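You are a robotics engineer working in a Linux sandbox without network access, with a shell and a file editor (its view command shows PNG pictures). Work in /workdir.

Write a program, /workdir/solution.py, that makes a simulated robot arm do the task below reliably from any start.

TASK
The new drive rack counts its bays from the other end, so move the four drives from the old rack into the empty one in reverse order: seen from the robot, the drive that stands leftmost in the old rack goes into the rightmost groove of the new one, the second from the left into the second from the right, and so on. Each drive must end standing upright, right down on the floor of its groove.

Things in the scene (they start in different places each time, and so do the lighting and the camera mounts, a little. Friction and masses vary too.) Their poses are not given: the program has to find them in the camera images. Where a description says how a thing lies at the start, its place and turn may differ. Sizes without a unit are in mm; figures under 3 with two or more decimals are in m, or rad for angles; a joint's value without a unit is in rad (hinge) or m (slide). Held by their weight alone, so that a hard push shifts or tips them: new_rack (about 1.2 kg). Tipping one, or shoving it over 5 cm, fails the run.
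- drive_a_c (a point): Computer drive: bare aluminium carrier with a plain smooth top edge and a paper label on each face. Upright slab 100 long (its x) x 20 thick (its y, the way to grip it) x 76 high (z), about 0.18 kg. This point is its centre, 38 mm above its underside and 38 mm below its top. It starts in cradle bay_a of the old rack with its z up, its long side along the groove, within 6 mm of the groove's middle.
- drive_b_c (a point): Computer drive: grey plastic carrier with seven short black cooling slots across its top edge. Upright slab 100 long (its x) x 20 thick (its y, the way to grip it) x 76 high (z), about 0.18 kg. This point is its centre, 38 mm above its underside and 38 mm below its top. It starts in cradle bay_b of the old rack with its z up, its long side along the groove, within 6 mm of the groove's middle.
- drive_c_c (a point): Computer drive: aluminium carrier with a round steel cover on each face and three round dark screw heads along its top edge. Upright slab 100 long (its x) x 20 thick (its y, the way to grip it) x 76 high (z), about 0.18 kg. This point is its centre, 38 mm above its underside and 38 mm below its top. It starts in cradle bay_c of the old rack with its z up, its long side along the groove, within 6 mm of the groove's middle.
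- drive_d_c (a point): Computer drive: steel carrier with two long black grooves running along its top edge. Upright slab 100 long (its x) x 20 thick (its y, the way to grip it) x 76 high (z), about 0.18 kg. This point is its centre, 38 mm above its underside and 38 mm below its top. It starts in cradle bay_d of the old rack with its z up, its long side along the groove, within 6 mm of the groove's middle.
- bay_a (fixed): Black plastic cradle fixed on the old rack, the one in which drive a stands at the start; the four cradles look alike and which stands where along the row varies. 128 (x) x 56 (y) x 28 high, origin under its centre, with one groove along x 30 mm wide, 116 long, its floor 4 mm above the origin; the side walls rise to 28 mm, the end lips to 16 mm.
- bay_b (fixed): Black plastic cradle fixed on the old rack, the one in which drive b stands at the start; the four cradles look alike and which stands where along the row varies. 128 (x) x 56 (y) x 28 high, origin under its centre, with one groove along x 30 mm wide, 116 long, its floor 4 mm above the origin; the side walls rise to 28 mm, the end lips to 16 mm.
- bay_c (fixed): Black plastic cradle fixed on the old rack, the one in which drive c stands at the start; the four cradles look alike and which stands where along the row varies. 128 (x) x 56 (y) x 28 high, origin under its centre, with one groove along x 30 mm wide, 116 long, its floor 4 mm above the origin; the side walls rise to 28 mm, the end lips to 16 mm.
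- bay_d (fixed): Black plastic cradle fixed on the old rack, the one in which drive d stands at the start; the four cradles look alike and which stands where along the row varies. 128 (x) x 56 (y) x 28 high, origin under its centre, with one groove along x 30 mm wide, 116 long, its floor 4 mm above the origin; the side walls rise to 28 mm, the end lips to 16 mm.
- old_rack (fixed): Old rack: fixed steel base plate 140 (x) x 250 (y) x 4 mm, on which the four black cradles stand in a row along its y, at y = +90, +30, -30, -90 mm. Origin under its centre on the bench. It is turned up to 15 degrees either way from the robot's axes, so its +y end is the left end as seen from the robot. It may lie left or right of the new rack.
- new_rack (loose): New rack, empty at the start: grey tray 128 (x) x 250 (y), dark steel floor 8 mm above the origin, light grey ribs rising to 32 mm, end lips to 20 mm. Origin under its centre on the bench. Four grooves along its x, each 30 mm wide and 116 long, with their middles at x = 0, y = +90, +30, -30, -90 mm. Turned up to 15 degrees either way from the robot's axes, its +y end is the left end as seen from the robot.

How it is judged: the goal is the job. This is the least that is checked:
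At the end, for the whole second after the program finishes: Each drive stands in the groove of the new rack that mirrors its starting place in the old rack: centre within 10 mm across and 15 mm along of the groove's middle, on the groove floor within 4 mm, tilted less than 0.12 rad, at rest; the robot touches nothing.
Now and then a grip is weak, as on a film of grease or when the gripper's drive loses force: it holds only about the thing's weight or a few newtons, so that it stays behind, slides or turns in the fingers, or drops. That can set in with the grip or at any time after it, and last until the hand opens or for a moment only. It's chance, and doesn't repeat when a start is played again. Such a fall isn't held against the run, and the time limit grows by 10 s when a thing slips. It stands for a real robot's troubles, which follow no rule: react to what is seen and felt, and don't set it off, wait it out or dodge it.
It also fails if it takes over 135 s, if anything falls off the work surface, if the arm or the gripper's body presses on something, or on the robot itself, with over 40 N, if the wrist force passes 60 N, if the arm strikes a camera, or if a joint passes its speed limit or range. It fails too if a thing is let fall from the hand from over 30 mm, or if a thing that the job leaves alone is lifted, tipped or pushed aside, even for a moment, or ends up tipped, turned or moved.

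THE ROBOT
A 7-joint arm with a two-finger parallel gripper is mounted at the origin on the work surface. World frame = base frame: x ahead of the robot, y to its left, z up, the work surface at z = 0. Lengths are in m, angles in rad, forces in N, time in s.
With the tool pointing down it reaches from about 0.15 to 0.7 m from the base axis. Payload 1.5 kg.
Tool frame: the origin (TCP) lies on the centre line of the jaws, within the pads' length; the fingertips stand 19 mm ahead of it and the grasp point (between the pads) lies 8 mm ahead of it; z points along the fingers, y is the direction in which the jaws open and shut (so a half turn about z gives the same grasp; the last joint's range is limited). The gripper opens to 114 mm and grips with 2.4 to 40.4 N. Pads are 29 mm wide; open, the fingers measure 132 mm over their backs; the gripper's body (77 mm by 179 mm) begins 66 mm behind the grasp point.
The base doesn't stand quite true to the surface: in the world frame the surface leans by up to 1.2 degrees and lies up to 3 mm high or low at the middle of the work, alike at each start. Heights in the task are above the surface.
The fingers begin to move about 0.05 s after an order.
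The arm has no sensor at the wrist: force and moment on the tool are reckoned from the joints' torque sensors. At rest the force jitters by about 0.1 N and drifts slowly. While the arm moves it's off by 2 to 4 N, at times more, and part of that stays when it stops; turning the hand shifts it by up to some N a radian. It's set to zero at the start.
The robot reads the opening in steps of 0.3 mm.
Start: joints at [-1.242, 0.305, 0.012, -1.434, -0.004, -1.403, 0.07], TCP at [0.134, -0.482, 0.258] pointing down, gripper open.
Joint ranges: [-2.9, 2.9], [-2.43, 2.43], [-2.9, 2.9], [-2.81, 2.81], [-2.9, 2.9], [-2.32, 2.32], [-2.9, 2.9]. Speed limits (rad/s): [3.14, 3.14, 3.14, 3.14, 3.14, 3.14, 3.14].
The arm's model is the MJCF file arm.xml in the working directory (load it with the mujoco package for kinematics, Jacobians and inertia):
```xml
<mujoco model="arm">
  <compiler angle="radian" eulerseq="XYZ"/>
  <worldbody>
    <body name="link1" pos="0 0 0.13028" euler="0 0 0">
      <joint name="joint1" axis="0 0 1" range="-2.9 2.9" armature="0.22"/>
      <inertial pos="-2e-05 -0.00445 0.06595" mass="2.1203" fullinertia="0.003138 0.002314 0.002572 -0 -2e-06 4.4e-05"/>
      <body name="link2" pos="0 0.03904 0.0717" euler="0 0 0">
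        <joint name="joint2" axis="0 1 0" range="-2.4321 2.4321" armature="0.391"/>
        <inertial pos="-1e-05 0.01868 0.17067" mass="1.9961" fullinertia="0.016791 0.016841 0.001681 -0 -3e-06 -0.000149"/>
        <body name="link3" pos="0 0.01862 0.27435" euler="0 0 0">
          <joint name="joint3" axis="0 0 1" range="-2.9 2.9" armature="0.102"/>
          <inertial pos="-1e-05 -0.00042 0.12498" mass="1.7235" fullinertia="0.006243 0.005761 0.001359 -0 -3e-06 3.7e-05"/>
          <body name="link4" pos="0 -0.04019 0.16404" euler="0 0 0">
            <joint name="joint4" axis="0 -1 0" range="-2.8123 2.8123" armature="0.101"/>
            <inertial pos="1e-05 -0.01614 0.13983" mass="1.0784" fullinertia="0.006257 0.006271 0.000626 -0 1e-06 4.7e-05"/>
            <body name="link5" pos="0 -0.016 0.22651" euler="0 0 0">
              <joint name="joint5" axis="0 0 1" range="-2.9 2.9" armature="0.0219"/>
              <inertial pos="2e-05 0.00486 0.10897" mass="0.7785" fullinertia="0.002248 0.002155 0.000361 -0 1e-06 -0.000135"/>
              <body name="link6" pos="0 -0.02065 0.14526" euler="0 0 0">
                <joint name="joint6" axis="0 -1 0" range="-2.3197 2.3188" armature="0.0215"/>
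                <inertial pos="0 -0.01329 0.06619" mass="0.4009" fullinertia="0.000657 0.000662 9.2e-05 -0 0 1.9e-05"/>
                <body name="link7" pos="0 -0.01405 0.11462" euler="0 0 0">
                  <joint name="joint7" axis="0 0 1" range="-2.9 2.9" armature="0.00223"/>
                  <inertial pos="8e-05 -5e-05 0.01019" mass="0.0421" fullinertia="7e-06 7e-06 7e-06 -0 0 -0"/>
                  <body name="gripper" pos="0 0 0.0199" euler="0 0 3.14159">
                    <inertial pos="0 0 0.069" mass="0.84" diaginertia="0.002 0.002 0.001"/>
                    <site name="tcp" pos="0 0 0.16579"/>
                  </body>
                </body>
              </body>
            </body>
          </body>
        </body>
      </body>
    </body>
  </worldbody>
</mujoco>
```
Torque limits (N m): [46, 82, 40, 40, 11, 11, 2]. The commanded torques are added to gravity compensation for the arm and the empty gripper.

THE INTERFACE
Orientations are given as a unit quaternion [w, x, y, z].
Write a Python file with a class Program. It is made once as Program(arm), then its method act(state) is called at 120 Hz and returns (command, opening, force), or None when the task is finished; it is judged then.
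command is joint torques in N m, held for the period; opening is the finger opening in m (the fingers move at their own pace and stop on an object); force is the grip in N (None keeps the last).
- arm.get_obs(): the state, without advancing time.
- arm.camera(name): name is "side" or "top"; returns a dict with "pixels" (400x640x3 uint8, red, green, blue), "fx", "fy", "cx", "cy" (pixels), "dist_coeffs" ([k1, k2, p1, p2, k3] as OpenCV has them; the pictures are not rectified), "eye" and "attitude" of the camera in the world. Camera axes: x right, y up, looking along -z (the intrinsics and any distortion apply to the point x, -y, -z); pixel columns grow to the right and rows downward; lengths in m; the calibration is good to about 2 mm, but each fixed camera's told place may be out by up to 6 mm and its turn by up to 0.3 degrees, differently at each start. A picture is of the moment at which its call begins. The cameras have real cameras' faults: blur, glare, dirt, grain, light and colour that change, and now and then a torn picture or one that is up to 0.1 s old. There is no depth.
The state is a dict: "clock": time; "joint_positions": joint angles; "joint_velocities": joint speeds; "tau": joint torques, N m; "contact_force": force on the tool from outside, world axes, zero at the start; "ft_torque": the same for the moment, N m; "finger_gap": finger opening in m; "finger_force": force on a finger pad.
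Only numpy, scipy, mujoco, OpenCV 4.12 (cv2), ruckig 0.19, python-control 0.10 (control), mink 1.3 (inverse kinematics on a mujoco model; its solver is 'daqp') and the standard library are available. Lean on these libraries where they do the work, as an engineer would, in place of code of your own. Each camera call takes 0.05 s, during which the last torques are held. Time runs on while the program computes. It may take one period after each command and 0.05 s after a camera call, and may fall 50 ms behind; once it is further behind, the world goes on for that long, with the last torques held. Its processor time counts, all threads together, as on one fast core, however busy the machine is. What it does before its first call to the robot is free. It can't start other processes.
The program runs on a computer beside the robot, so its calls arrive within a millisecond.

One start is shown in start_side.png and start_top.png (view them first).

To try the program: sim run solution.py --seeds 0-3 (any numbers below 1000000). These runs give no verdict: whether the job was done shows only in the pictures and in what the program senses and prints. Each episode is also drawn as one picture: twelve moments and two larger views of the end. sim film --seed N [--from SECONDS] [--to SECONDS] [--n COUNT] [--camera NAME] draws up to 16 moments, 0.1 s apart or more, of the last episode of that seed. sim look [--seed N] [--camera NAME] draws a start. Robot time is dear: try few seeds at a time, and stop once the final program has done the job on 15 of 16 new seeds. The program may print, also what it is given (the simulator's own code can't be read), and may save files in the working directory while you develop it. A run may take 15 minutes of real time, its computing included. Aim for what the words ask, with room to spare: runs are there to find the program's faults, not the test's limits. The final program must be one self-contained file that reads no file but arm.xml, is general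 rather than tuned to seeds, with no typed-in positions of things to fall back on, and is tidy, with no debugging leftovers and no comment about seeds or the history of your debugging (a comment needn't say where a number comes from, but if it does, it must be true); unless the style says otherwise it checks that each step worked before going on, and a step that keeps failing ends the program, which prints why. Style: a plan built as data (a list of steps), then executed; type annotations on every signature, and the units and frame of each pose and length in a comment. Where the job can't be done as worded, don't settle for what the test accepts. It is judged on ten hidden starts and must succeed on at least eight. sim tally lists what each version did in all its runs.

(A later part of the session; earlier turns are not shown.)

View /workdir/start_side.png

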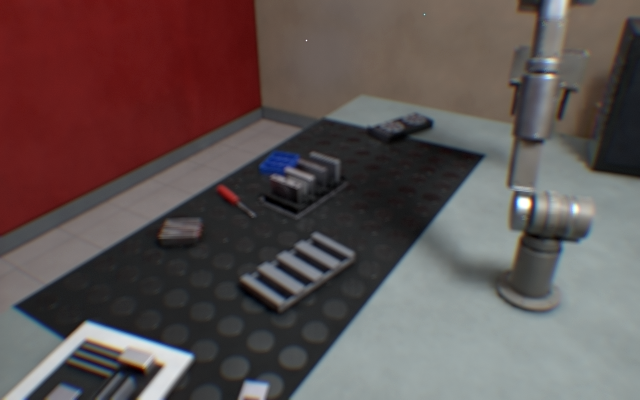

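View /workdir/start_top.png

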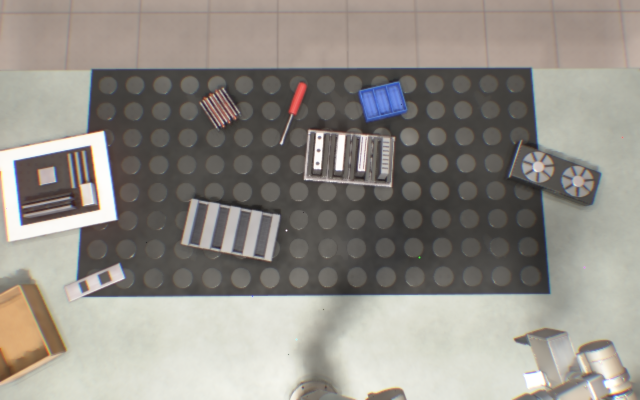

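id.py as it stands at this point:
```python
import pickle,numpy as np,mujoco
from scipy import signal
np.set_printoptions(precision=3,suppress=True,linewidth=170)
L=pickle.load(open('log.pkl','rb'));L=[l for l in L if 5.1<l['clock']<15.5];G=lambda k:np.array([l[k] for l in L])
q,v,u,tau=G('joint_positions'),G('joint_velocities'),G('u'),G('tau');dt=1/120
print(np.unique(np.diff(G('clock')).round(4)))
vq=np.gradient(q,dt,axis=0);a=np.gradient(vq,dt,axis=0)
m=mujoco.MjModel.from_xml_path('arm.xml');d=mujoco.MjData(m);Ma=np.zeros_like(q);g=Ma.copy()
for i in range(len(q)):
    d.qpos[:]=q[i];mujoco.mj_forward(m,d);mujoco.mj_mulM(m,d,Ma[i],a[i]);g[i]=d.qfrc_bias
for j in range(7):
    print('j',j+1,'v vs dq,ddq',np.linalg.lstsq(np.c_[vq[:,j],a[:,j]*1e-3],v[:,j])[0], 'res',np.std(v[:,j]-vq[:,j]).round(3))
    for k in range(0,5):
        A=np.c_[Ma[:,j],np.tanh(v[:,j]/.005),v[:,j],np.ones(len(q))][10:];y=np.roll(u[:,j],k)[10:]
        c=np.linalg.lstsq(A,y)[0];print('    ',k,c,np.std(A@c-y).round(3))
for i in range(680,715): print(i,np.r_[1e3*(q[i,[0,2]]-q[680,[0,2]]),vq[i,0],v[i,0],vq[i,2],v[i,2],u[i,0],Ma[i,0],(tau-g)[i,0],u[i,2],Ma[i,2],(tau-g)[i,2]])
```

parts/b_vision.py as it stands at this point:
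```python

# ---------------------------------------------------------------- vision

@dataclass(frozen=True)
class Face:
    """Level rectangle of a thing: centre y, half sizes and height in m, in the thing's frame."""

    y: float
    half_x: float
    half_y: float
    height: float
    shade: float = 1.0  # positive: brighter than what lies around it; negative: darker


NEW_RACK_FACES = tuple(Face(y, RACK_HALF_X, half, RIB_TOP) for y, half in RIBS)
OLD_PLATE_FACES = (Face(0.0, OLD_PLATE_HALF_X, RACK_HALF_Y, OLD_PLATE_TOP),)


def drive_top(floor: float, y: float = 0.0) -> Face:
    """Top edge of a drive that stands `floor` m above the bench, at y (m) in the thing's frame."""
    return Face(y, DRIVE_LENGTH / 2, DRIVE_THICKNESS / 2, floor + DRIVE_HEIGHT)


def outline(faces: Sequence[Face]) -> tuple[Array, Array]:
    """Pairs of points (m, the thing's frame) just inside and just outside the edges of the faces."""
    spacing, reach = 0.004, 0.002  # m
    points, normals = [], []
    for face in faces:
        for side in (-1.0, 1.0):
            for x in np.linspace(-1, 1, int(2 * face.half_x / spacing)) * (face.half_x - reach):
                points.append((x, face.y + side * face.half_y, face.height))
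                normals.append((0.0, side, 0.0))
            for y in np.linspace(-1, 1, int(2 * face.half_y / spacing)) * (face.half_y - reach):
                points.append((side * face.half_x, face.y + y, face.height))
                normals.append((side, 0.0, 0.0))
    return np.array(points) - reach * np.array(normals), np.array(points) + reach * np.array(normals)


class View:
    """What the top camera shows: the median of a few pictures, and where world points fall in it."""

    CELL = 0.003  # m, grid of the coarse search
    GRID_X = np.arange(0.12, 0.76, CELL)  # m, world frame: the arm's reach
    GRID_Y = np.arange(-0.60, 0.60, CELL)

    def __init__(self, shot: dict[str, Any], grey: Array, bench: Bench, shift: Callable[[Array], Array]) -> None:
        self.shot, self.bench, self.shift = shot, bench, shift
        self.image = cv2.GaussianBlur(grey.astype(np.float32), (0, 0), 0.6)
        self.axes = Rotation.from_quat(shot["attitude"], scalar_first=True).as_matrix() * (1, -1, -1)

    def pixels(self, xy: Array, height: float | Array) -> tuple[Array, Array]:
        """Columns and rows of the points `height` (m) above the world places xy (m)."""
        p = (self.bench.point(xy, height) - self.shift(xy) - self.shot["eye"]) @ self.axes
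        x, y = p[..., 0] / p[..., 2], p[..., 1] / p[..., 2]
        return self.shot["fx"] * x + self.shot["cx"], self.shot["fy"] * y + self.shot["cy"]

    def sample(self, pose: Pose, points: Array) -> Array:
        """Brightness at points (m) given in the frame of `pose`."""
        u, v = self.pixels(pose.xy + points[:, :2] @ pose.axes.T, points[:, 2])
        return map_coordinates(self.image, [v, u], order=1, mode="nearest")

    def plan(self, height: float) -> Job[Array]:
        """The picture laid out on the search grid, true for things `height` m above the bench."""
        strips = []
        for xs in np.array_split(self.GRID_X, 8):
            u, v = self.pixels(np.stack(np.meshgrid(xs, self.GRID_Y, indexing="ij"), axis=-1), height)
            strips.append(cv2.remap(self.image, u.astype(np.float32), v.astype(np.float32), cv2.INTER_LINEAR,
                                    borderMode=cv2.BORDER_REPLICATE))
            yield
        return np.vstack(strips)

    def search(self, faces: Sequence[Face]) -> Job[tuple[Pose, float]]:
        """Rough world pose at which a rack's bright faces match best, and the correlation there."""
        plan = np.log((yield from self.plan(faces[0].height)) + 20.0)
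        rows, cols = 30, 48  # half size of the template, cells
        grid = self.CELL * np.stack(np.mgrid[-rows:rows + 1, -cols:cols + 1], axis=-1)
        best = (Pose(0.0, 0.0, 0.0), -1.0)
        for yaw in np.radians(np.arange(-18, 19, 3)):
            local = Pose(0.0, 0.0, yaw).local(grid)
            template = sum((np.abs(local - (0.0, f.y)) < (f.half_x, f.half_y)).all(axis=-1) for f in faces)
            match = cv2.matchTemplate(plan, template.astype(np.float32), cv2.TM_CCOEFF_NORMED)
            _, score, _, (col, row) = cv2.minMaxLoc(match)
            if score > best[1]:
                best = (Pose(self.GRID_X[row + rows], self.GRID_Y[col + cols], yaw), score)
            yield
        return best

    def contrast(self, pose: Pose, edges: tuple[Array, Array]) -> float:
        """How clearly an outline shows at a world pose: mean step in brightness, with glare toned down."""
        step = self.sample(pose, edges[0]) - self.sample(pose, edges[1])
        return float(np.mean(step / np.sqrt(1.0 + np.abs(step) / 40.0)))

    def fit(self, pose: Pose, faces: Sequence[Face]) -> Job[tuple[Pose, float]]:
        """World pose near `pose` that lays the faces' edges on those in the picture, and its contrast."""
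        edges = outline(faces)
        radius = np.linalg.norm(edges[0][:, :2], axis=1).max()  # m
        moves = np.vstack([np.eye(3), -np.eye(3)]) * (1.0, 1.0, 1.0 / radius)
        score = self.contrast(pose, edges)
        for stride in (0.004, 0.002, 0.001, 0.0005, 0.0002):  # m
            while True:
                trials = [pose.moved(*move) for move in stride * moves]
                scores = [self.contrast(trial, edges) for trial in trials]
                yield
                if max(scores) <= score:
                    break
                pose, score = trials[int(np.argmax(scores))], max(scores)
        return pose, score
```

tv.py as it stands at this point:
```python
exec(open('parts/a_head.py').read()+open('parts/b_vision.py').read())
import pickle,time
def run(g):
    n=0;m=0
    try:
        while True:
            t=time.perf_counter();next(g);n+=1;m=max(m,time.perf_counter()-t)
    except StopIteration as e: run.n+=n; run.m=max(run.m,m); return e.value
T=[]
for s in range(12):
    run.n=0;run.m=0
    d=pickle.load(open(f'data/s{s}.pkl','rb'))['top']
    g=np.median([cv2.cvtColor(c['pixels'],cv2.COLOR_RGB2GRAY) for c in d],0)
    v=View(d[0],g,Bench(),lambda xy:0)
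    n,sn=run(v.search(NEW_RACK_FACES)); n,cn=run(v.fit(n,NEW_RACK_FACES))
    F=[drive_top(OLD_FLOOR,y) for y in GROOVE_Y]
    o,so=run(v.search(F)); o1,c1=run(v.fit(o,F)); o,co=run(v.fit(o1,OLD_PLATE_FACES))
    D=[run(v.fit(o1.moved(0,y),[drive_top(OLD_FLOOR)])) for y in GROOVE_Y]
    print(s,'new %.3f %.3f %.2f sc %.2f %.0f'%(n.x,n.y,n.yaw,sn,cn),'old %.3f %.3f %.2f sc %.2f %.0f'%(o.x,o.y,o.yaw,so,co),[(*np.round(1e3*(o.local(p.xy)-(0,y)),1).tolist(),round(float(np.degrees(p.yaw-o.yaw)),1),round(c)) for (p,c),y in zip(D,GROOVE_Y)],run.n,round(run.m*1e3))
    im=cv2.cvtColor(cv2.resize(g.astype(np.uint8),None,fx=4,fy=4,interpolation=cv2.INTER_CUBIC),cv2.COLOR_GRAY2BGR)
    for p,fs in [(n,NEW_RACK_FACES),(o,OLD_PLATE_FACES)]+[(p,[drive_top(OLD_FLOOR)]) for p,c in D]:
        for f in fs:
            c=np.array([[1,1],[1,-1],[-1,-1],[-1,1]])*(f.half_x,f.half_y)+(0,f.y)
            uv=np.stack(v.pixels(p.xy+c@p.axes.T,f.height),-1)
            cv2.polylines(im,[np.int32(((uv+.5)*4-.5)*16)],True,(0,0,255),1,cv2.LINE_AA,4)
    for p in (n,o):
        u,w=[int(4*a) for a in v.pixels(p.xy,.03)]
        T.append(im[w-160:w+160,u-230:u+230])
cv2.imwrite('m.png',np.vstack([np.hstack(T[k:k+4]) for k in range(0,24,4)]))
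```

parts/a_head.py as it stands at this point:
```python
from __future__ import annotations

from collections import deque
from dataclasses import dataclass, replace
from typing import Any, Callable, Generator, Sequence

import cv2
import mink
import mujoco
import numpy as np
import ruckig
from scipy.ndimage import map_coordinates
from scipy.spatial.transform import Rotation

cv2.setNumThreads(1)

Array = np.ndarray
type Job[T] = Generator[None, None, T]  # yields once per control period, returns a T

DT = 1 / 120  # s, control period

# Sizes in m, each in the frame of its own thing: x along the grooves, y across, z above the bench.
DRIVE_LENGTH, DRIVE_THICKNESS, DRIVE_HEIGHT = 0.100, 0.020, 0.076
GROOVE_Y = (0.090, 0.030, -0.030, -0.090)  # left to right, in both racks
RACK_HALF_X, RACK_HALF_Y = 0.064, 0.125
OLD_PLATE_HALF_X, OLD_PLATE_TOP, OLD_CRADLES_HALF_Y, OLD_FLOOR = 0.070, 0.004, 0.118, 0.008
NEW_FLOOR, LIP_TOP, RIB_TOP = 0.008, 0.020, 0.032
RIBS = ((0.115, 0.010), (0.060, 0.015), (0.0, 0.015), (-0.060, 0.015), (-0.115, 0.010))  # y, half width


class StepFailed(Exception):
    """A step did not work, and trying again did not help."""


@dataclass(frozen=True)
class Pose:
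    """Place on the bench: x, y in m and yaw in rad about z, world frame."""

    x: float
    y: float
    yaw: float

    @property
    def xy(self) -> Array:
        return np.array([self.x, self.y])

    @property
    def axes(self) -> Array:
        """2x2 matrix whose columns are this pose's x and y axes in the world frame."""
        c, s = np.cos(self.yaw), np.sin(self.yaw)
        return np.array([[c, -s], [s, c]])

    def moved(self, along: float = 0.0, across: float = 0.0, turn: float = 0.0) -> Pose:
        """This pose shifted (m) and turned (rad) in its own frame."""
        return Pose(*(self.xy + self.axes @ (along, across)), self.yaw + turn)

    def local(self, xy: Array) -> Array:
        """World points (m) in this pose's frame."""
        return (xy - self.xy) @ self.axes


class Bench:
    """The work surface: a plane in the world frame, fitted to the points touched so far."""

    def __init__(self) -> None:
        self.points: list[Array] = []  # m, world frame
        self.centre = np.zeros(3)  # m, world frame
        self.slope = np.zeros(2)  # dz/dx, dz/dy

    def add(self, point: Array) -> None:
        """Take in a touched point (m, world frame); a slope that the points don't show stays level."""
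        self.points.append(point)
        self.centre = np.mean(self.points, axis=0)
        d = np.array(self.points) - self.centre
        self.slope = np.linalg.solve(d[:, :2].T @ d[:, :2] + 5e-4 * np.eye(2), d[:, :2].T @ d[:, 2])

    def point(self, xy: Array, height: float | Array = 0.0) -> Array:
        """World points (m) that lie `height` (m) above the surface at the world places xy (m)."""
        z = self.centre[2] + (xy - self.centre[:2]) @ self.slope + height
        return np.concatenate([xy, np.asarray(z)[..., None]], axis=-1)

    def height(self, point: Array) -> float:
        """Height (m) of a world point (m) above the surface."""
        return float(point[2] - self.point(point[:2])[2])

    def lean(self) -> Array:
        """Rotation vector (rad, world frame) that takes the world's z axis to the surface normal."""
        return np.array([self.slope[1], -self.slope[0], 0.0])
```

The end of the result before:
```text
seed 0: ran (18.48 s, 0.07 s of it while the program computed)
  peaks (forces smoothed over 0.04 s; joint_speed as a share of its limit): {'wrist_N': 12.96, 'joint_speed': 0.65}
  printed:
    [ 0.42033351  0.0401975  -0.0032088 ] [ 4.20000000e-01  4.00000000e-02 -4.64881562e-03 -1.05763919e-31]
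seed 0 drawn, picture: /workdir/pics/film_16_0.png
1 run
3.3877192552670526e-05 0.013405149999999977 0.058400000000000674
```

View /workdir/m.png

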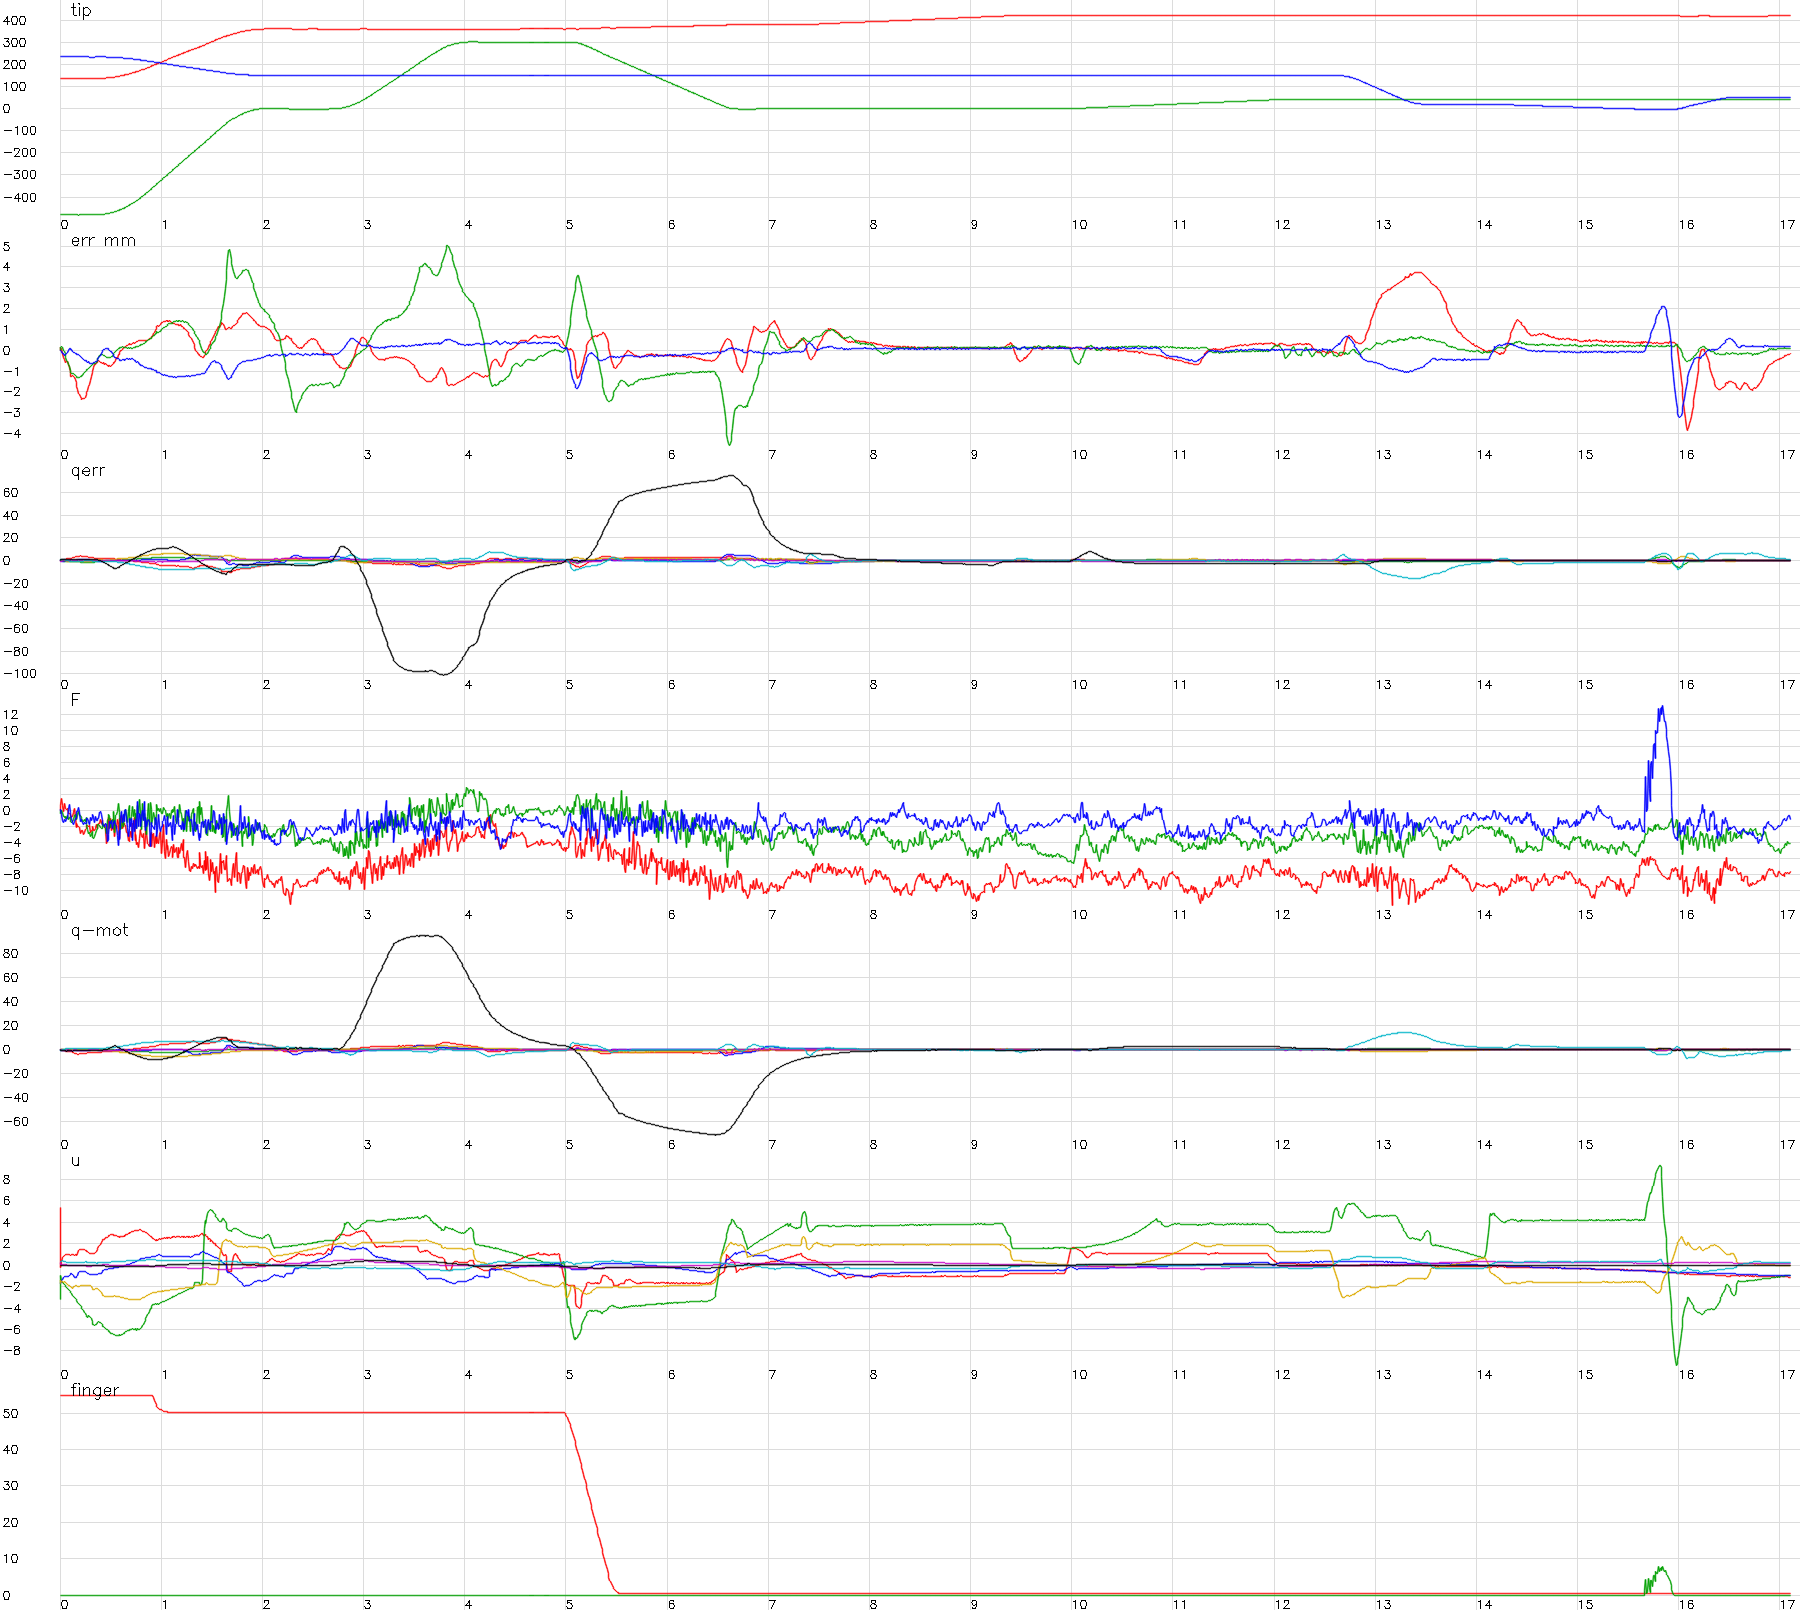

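```bash
cd /workdir; cat > id.py <<'E'
import pickle,numpy as np,sys
from scipy.ndimage import uniform_filter1d as F
np.set_printoptions(precision=3,suppress=True,linewidth=170)
L=pickle.load(open(sys.argv[1],'rb'));G=lambda k:np.array([l[k] for l in L])
q,v,u,t=G('joint_positions'),G('joint_velocities'),G('u'),G('clock')
vq=F(np.gradient(q,t,axis=0),30,axis=0);vv=F(v,30,axis=0);uu=F(u,30,axis=0)
for j in range(7):
    k=abs(vv[:,j])>.02
    if k.sum()<5: print(j+1,'-');continue
    print(j+1,np.linalg.lstsq(np.c_[vv[k,j],np.sign(vv[k,j])],vq[k,j])[0],'fric',np.linalg.lstsq(np.c_[vv[k,j],np.sign(vv[k,j]),np.ones(k.sum())],uu[k,j])[0],abs(vv[:,j]).max())
E
python id.py log.pkl
```

```text
1 [ 1.021 -0.002] fric [1.147 1.021 0.019] 1.3207266660070927
2 [ 1.016 -0.   ] fric [2.367 3.539 0.089] 0.528817323074179
3 [ 1.186 -0.005] fric [ 3.469  0.436 -0.436] 0.060205786195645344
4 [ 1.027 -0.   ] fric [ 1.568  1.667 -0.023] 0.7985437446975642
5 -
6 [ 1.093 -0.001] fric [ 0.957  0.247 -0.011] 0.5395245718880682
7 [ 1.2   -0.005] fric [0.211 0.053 0.001] 1.6463862674462961
```

```bash
cd /workdir; cat > parts/b_vision.py <<'E'

# ---------------------------------------------------------------- vision

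@dataclass(frozen=True)
class Pattern:
    """The look of a level face: pairs of points (m, the thing's frame), the first brighter than the second."""

    bright: Array
    dark: Array
    weights: Array

    def __add__(self, other: Pattern) -> Pattern:
        return Pattern(np.vstack([self.bright, other.bright]), np.vstack([self.dark, other.dark]),
                       np.concatenate([self.weights, other.weights]))

    def only(self, keep: Array) -> Pattern:
        return Pattern(self.bright[keep], self.dark[keep], self.weights[keep])


def edges(xs: Sequence[float], ys: Sequence[float], outward: tuple[float, float], weight: float) -> Pattern:
    """Edges through the points xs by ys (m, the thing's frame) that are darker on their outward side."""
    points = np.array([(x, y) for x in xs for y in ys])
    step = 0.002 * np.array(outward)  # m
    return Pattern(points - step, points + step, np.full(len(points), weight / len(points)))


def marks(xs: Sequence[float], ys: Sequence[float], beside: tuple[float, float]) -> Pattern:
    """Dark marks at the points xs by ys (m, the thing's frame), with bright metal `beside` (m) on either side."""
    points = np.array([(x, y) for x in xs for y in ys])
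    return Pattern(np.vstack([points - beside, points + beside]), np.vstack([points, points]),
                   np.full(2 * len(points), 0.5 / len(points)))


def rib_pattern() -> Pattern:
    """The tops of the new rack's ribs."""
    along = np.linspace(-0.052, 0.052, 20)  # m
    across = np.concatenate([y + (half - 0.003) * np.linspace(-1, 1, 6) for y, half in RIBS])  # m
    return (edges(along, [y + half for y, half in RIBS], (0, 1), 0.35)
            + edges(along, [y - half for y, half in RIBS], (0, -1), 0.35)
            + edges([RACK_HALF_X], across, (1, 0), 0.15) + edges([-RACK_HALF_X], across, (-1, 0), 0.15))


# A drive's top edge; m, the drive's frame. Its far end counts little, as it is often seen against bright metal.
ALONG, ACROSS = np.linspace(-0.044, 0.044, 15), np.linspace(-0.006, 0.006, 5)
SIDES = edges(ALONG, [DRIVE_THICKNESS / 2], (0, 1), 0.5) + edges(ALONG, [-DRIVE_THICKNESS / 2], (0, -1), 0.5)
ENDS = edges([-DRIVE_LENGTH / 2], ACROSS, (-1, 0), 0.4) + edges([DRIVE_LENGTH / 2], ACROSS, (1, 0), 0.1)
MARKS = {"slotted": marks(0.012 * np.arange(-3, 4), (-0.004, 0.0, 0.004), (0.005, 0.0)),
         "screwed": marks((-0.036, 0.0, 0.036), (-0.001, 0.001), (0.008, 0.0)),
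         "grooved": marks(0.8 * ALONG, (-0.004, 0.004), (0.0, 0.004))}
DRIVE_PATTERNS = {"slotted": SIDES + MARKS["slotted"], "screwed": SIDES + MARKS["screwed"],
                  "grooved": SIDES + ENDS + MARKS["grooved"], "plain": SIDES + ENDS}


class View:
    """A picture from the top camera, and where world points fall in it."""

    CELL = 0.003  # m, grid of the coarse search
    GRID_X = np.arange(0.15, 0.85, CELL)  # m, world frame: what lies ahead of the robot within its reach
    GRID_Y = np.arange(-0.60, 0.60, CELL)

    def __init__(self, shot: dict[str, Any], grey: Array, bench: Bench, shift: Array) -> None:
        """`shift` (m, world frame) is where the camera acts as if it were, less where it is told to be."""
        self.shot, self.bench, self.eye = shot, bench, shot["eye"] + np.append(shift, 0.0)
        self.image = cv2.GaussianBlur(grey.astype(np.float32), (0, 0), 0.5)
        self.axes = Rotation.from_quat(shot["attitude"], scalar_first=True).as_matrix() * (1, -1, -1)

    def pixels(self, xy: Array, height: float | Array) -> Array:
        """Columns and rows of the points `height` (m) above the world places xy (m)."""
        p = (self.bench.point(xy, height) - self.eye) @ self.axes
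        return p[..., :2] / p[..., 2:] * (self.shot["fx"], self.shot["fy"]) + (self.shot["cx"], self.shot["cy"])

    def brightness(self, pixels: Array) -> Array:
        """Brightness at a two-dimensional array of (column, row) places."""
        return cv2.remap(self.image, pixels.astype(np.float32), None, cv2.INTER_CUBIC, borderMode=cv2.BORDER_REPLICATE)

    def find_bars(self, bars: Sequence[tuple[float, float]], half_x: float, height: float) -> Job[tuple[Pose, float]]:
        """Rough world pose of a row of bright bars (y and half width in its own frame, all in m), and the match."""
        strips = []
        for xs in np.array_split(self.GRID_X, 8):
            strips.append(self.brightness(self.pixels(np.dstack(np.meshgrid(xs, self.GRID_Y, indexing="ij")), height)))
            yield
        plan = np.log(np.maximum(np.vstack(strips), 0.0) + 20.0)
        rows, cols = 30, 48  # half size of the template, cells
        grid = self.CELL * np.dstack(np.mgrid[-rows:rows + 1, -cols:cols + 1])
        found = []
        for yaw in np.radians(np.arange(-18, 19, 3)):
            local = Pose(0.0, 0.0, yaw).local(grid)
            template = sum((np.abs(local - (0.0, y)) < (half_x, half)).all(axis=-1) for y, half in bars)
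            match = cv2.matchTemplate(plan, template.astype(np.float32), cv2.TM_CCOEFF_NORMED)
            _, score, _, (col, row) = cv2.minMaxLoc(match)
            found.append((Pose(self.GRID_X[row + rows], self.GRID_Y[col + cols], yaw), score))
            yield
        return max(found, key=lambda item: item[1])

    def contrast(self, pose: Pose, pattern: Pattern, height: float, shifts: Array) -> Array:
        """How clearly a pattern shows `height` m above a world pose, for each shift (m, the pose's frame)."""
        offsets = (self.pixels(pose.world(shifts), height) - self.pixels(pose.xy, height))[:, None]
        step = (self.brightness(self.pixels(pose.world(pattern.bright), height) + offsets)
                - self.brightness(self.pixels(pose.world(pattern.dark), height) + offsets))
        return (step / np.sqrt(1.0 + np.abs(step) / 40.0)) @ pattern.weights

    def scan(self, pose: Pose, pattern: Pattern, height: float, reach: tuple[float, float, float],
             stride: float) -> Job[tuple[Pose, float]]:
        """Best world pose and its contrast, on a grid of `stride` (m) within `reach` (m, m, rad) of `pose`."""
        turn_stride = stride / np.linalg.norm(pattern.dark, axis=1).max()  # rad
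        xs, ys, turns = (np.linspace(-r, r, 2 * round(r / s) + 1) for r, s in zip(reach, (stride, stride, turn_stride)))
        grid = np.dstack(np.meshgrid(xs, ys)).reshape(-1, 2)
        found = []
        for turn in turns:
            for shifts in np.array_split(grid, 1 + len(grid) * len(pattern.weights) // 40000):
                scores = self.contrast(pose.moved(turn=turn), pattern, height, shifts)
                found.append((pose.moved(turn=turn).moved(*shifts[scores.argmax()]), float(scores.max())))
                yield
        return max(found, key=lambda item: item[1])

    def fit(self, pose: Pose, pattern: Pattern, height: float,
            reach: tuple[float, float, float]) -> Job[tuple[Pose, float]]:
        """World pose within `reach` (m, m, rad) of `pose` at which the pattern shows best, and its contrast."""
        pose, _ = yield from self.scan(pose, pattern, height, reach, 0.002)
        return (yield from self.scan(pose, pattern, height, (0.002, 0.002, 0.02), 0.0004))

    def hidden(self, xy: Array, height: float, drive: Pose) -> Array:
        """Which points `height` m above the world places xy (m) a drive standing in a rack hides or borders."""
        corners = drive.world(CORNERS * (DRIVE_LENGTH / 2, DRIVE_THICKNESS / 2))
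        box = np.vstack([self.pixels(corners, z) for z in (RIB_TOP, FLOOR + DRIVE_HEIGHT)])
        hull = cv2.convexHull(box.astype(np.float32))
        return np.array([cv2.pointPolygonTest(hull, tuple(p), True) > -1.0 for p in self.pixels(xy, height)])

E
python - <<'E'
s=open('parts/a_head.py').read()
s=s.replace("from scipy.ndimage import map_coordinates","from scipy.optimize import linear_sum_assignment")
s=s.replace("OLD_PLATE_HALF_X, OLD_PLATE_TOP, OLD_CRADLES_HALF_Y, OLD_FLOOR = 0.070, 0.004, 0.118, 0.008\n","GROOVE_HALF_X = 0.058\n")
s=s.replace("NEW_FLOOR, LIP_TOP, RIB_TOP = 0.008, 0.020, 0.032","FLOOR, LIP_TOP, RIB_TOP = 0.008, 0.020, 0.032  # alike in both racks")
s=s.replace("# y, half width\n","# y, half width\nCORNERS = np.array([(1, 1), (1, -1), (-1, -1), (-1, 1)])\n")
s=s.replace('''    def local(self''','''    def world(self, xy: Array) -> Array:
        """Points (m) of this pose's frame in the world frame."""
        return self.xy + xy @ self.axes.T

    def local(self''')
open('parts/a_head.py','w').write(s)
E
cat > tv.py <<'E'
exec(open('parts/a_head.py').read()+open('parts/b_vision.py').read())
import pickle,time
def run(g):
    n=0;m=0
    try:
        while True:
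            t=time.perf_counter();next(g);n+=1;m=max(m,time.perf_counter()-t)
    except StopIteration as e: run.n+=n; run.m=max(run.m,m); return e.value
run.n=0;run.m=0
T=[]
for s in range(12):
    run.n=0;run.m=0
    d=pickle.load(open(f'data/s{s}.pkl','rb'))['top']
    g=np.median([cv2.cvtColor(c['pixels'],cv2.COLOR_RGB2GRAY) for c in d],0)
    v=View(d[0],g,Bench(),np.zeros(2))
    n,sn=run(v.find_bars(RIBS,.064,.032)); n,cn=run(v.fit(n,rib_pattern(),.032,(.008,.008,.05)))
    o,so=run(v.find_bars([(y,.01) for y in GROOVE_Y],.05,.084))
    R=[run(v.fit(o.moved(0,y),SIDES,.084,(0,.008,.05)))[0] for y in GROOVE_Y]
    S=np.array([[run(v.scan(p,m,.084,(.018,.002,0),.001))[1] for m in MARKS.values()]+[0] for p in R])
    K=[list(DRIVE_PATTERNS)[k] for k in linear_sum_assignment(-S)[1]]
    D=[run(v.fit(p,DRIVE_PATTERNS[k],.084,(.018,.004,0))) for p,k in zip(R,K)]
    o=Pose(*np.mean([(p.x,p.y,p.yaw) for p,c in D],0))
    print(s,'%.2f %.0f %.2f'%(sn,cn,so),[(k[:2],*np.round(1e3*(o.local(p.xy)-(0,y)),1).tolist(),round(float(np.degrees(p.yaw-o.yaw)),1),round(c)) for (p,c),y,k in zip(D,GROOVE_Y,K)],run.n,round(run.m*1e3),S[:,:3].round().astype(int).T.tolist())
    im=cv2.cvtColor(cv2.resize(g.astype(np.uint8),None,fx=5,fy=5,interpolation=cv2.INTER_CUBIC),cv2.COLOR_GRAY2BGR)
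    for p,c in D:
        uv=v.pixels(p.world(CORNERS*(.05,.01)),.084)
        cv2.polylines(im,[np.int32(((uv+.5)*5-.5)*16)],True,(0,0,255),1,cv2.LINE_AA,4)
    u,w=[int(5*a) for a in v.pixels(o.xy,.03)]
    T.append(im[w-200:w+200,u-290:u+290])
cv2.imwrite('m.png',np.vstack([np.hstack(T[k:k+3]) for k in range(0,12,3)]))
E
python tv.py
```

View /workdir/m.png

```text
0 0.87 32 0.69 [('pl', 1.2, 1.7, -0.3, 72), ('sc', -2.7, -1.1, 0.7, 116), ('sl', -0.7, -0.3, 0.1, 49), ('gr', 2.2, -0.3, -0.5, 39)] 136 5 [[4, 14, 22, 2], [11, 61, 22, 4], [-10, -6, 0, 9]]
1 0.86 42 0.67 [('sl', 0.8, -0.7, 0.2, 62), ('pl', 0.8, -0.3, 0.6, 81), ('gr', -1.2, -1.5, 0.2, 88), ('sc', -0.4, 2.5, -1.0, 113)] 136 2 [[35, 7, 9, 14], [34, 19, 20, 57], [1, -9, 14, -4]]
2 0.85 35 0.68 [('sc', 0.2, -1.4, -0.0, 120), ('pl', -1.1, 1.2, -1.4, 81), ('gr', 3.3, -1.0, 0.3, 85), ('sl', -2.4, 1.3, 1.1, 80)] 136 5 [[15, 4, 3, 32], [63, 7, 6, 32], [-5, -7, 17, -1]]
3 0.83 42 0.66 [('pl', 0.9, 2.1, -0.4, 66), ('gr', 2.6, -0.6, -0.0, 79), ('sl', -0.8, -1.8, 0.5, 60), ('sc', -2.7, 0.3, -0.0, 109)] 136 2 [[5, 4, 32, 12], [10, 9, 33, 59], [-8, 15, 1, -5]]
4 0.82 38 0.68 [('gr', 0.1, -3.6, 0.6, 77), ('sc', -1.7, 0.8, 0.2, 123), ('sl', 0.9, 0.0, 0.2, 65), ('pl', 0.7, 2.8, -1.0, 75)] 136 2 [[7, 16, 31, 6], [11, 64, 32, 12], [11, -6, -1, -11]]
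5 0.81 41 0.69 [('sc', -2.0, -0.8, -0.4, 118), ('gr', -2.1, 1.2, 0.7, 86), ('sl', 4.3, -2.0, 0.7, 63), ('pl', -0.1, 1.6, -1.0, 77)] 136 2 [[15, 6, 34, 5], [63, 15, 34, 15], [-4, 15, 0, -9]]
6 0.83 36 0.69 [('pl', -5.0, 1.1, -0.7, 75), ('sl', 1.3, -1.3, 0.8, 67), ('gr', 3.1, -0.5, 0.8, 89), ('sc', 0.6, 0.7, -0.9, 123)] 136 3 [[6, 30, 4, 16], [13, 32, 6, 65], [-10, -3, 17, -5]]
7 0.80 37 0.66 [('sl', -2.2, -0.3, -0.5, 72), ('gr', 1.4, -1.1, 1.0, 95), ('pl', -0.7, 2.5, 0.6, 74), ('sc', 1.5, -1.1, -1.1, 118)] 136 2 [[30, 4, 3, 15], [31, 10, 7, 64], [-1, 17, -8, -4]]
8 0.83 36 0.71 [('pl', -1.8, 0.4, -0.4, 69), ('sl', 1.3, -0.4, -0.6, 55), ('sc', -3.5, 0.8, 0.5, 112), ('gr', 4.0, -0.8, 0.5, 80)] 136 3 [[6, 28, 13, 5], [18, 27, 61, 9], [-9, -1, -5, 17]]
9 0.81 48 0.67 [('pl', 3.9, 1.0, -0.7, 60), ('sc', -1.2, -1.5, 0.2, 110), ('gr', -2.8, -0.5, -0.3, 86), ('sl', 0.1, 1.0, 0.8, 66)] 136 3 [[3, 15, 7, 36], [8, 59, 10, 37], [-2, -3, 14, 1]]
10 0.83 39 0.73 [('gr', 0.1, 0.9, 0.6, 79), ('sl', -0.9, -1.0, 0.0, 67), ('pl', -0.3, 1.0, 0.0, 77), ('sc', 1.1, -1.0, -0.6, 122)] 136 2 [[3, 29, 5, 15], [6, 31, 7, 60], [14, -3, -10, -5]]
11 0.83 29 0.68 [('gr', 2.8, -1.4, -0.2, 62), ('pl', -3.3, 2.3, -0.2, 56), ('sc', -0.0, -0.9, -0.6, 90), ('sl', 0.5, 0.1, 1.1, 50)] 136 4 [[2, 5, 11, 24], [6, 13, 46, 23], [8, -5, -3, -1]]
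```

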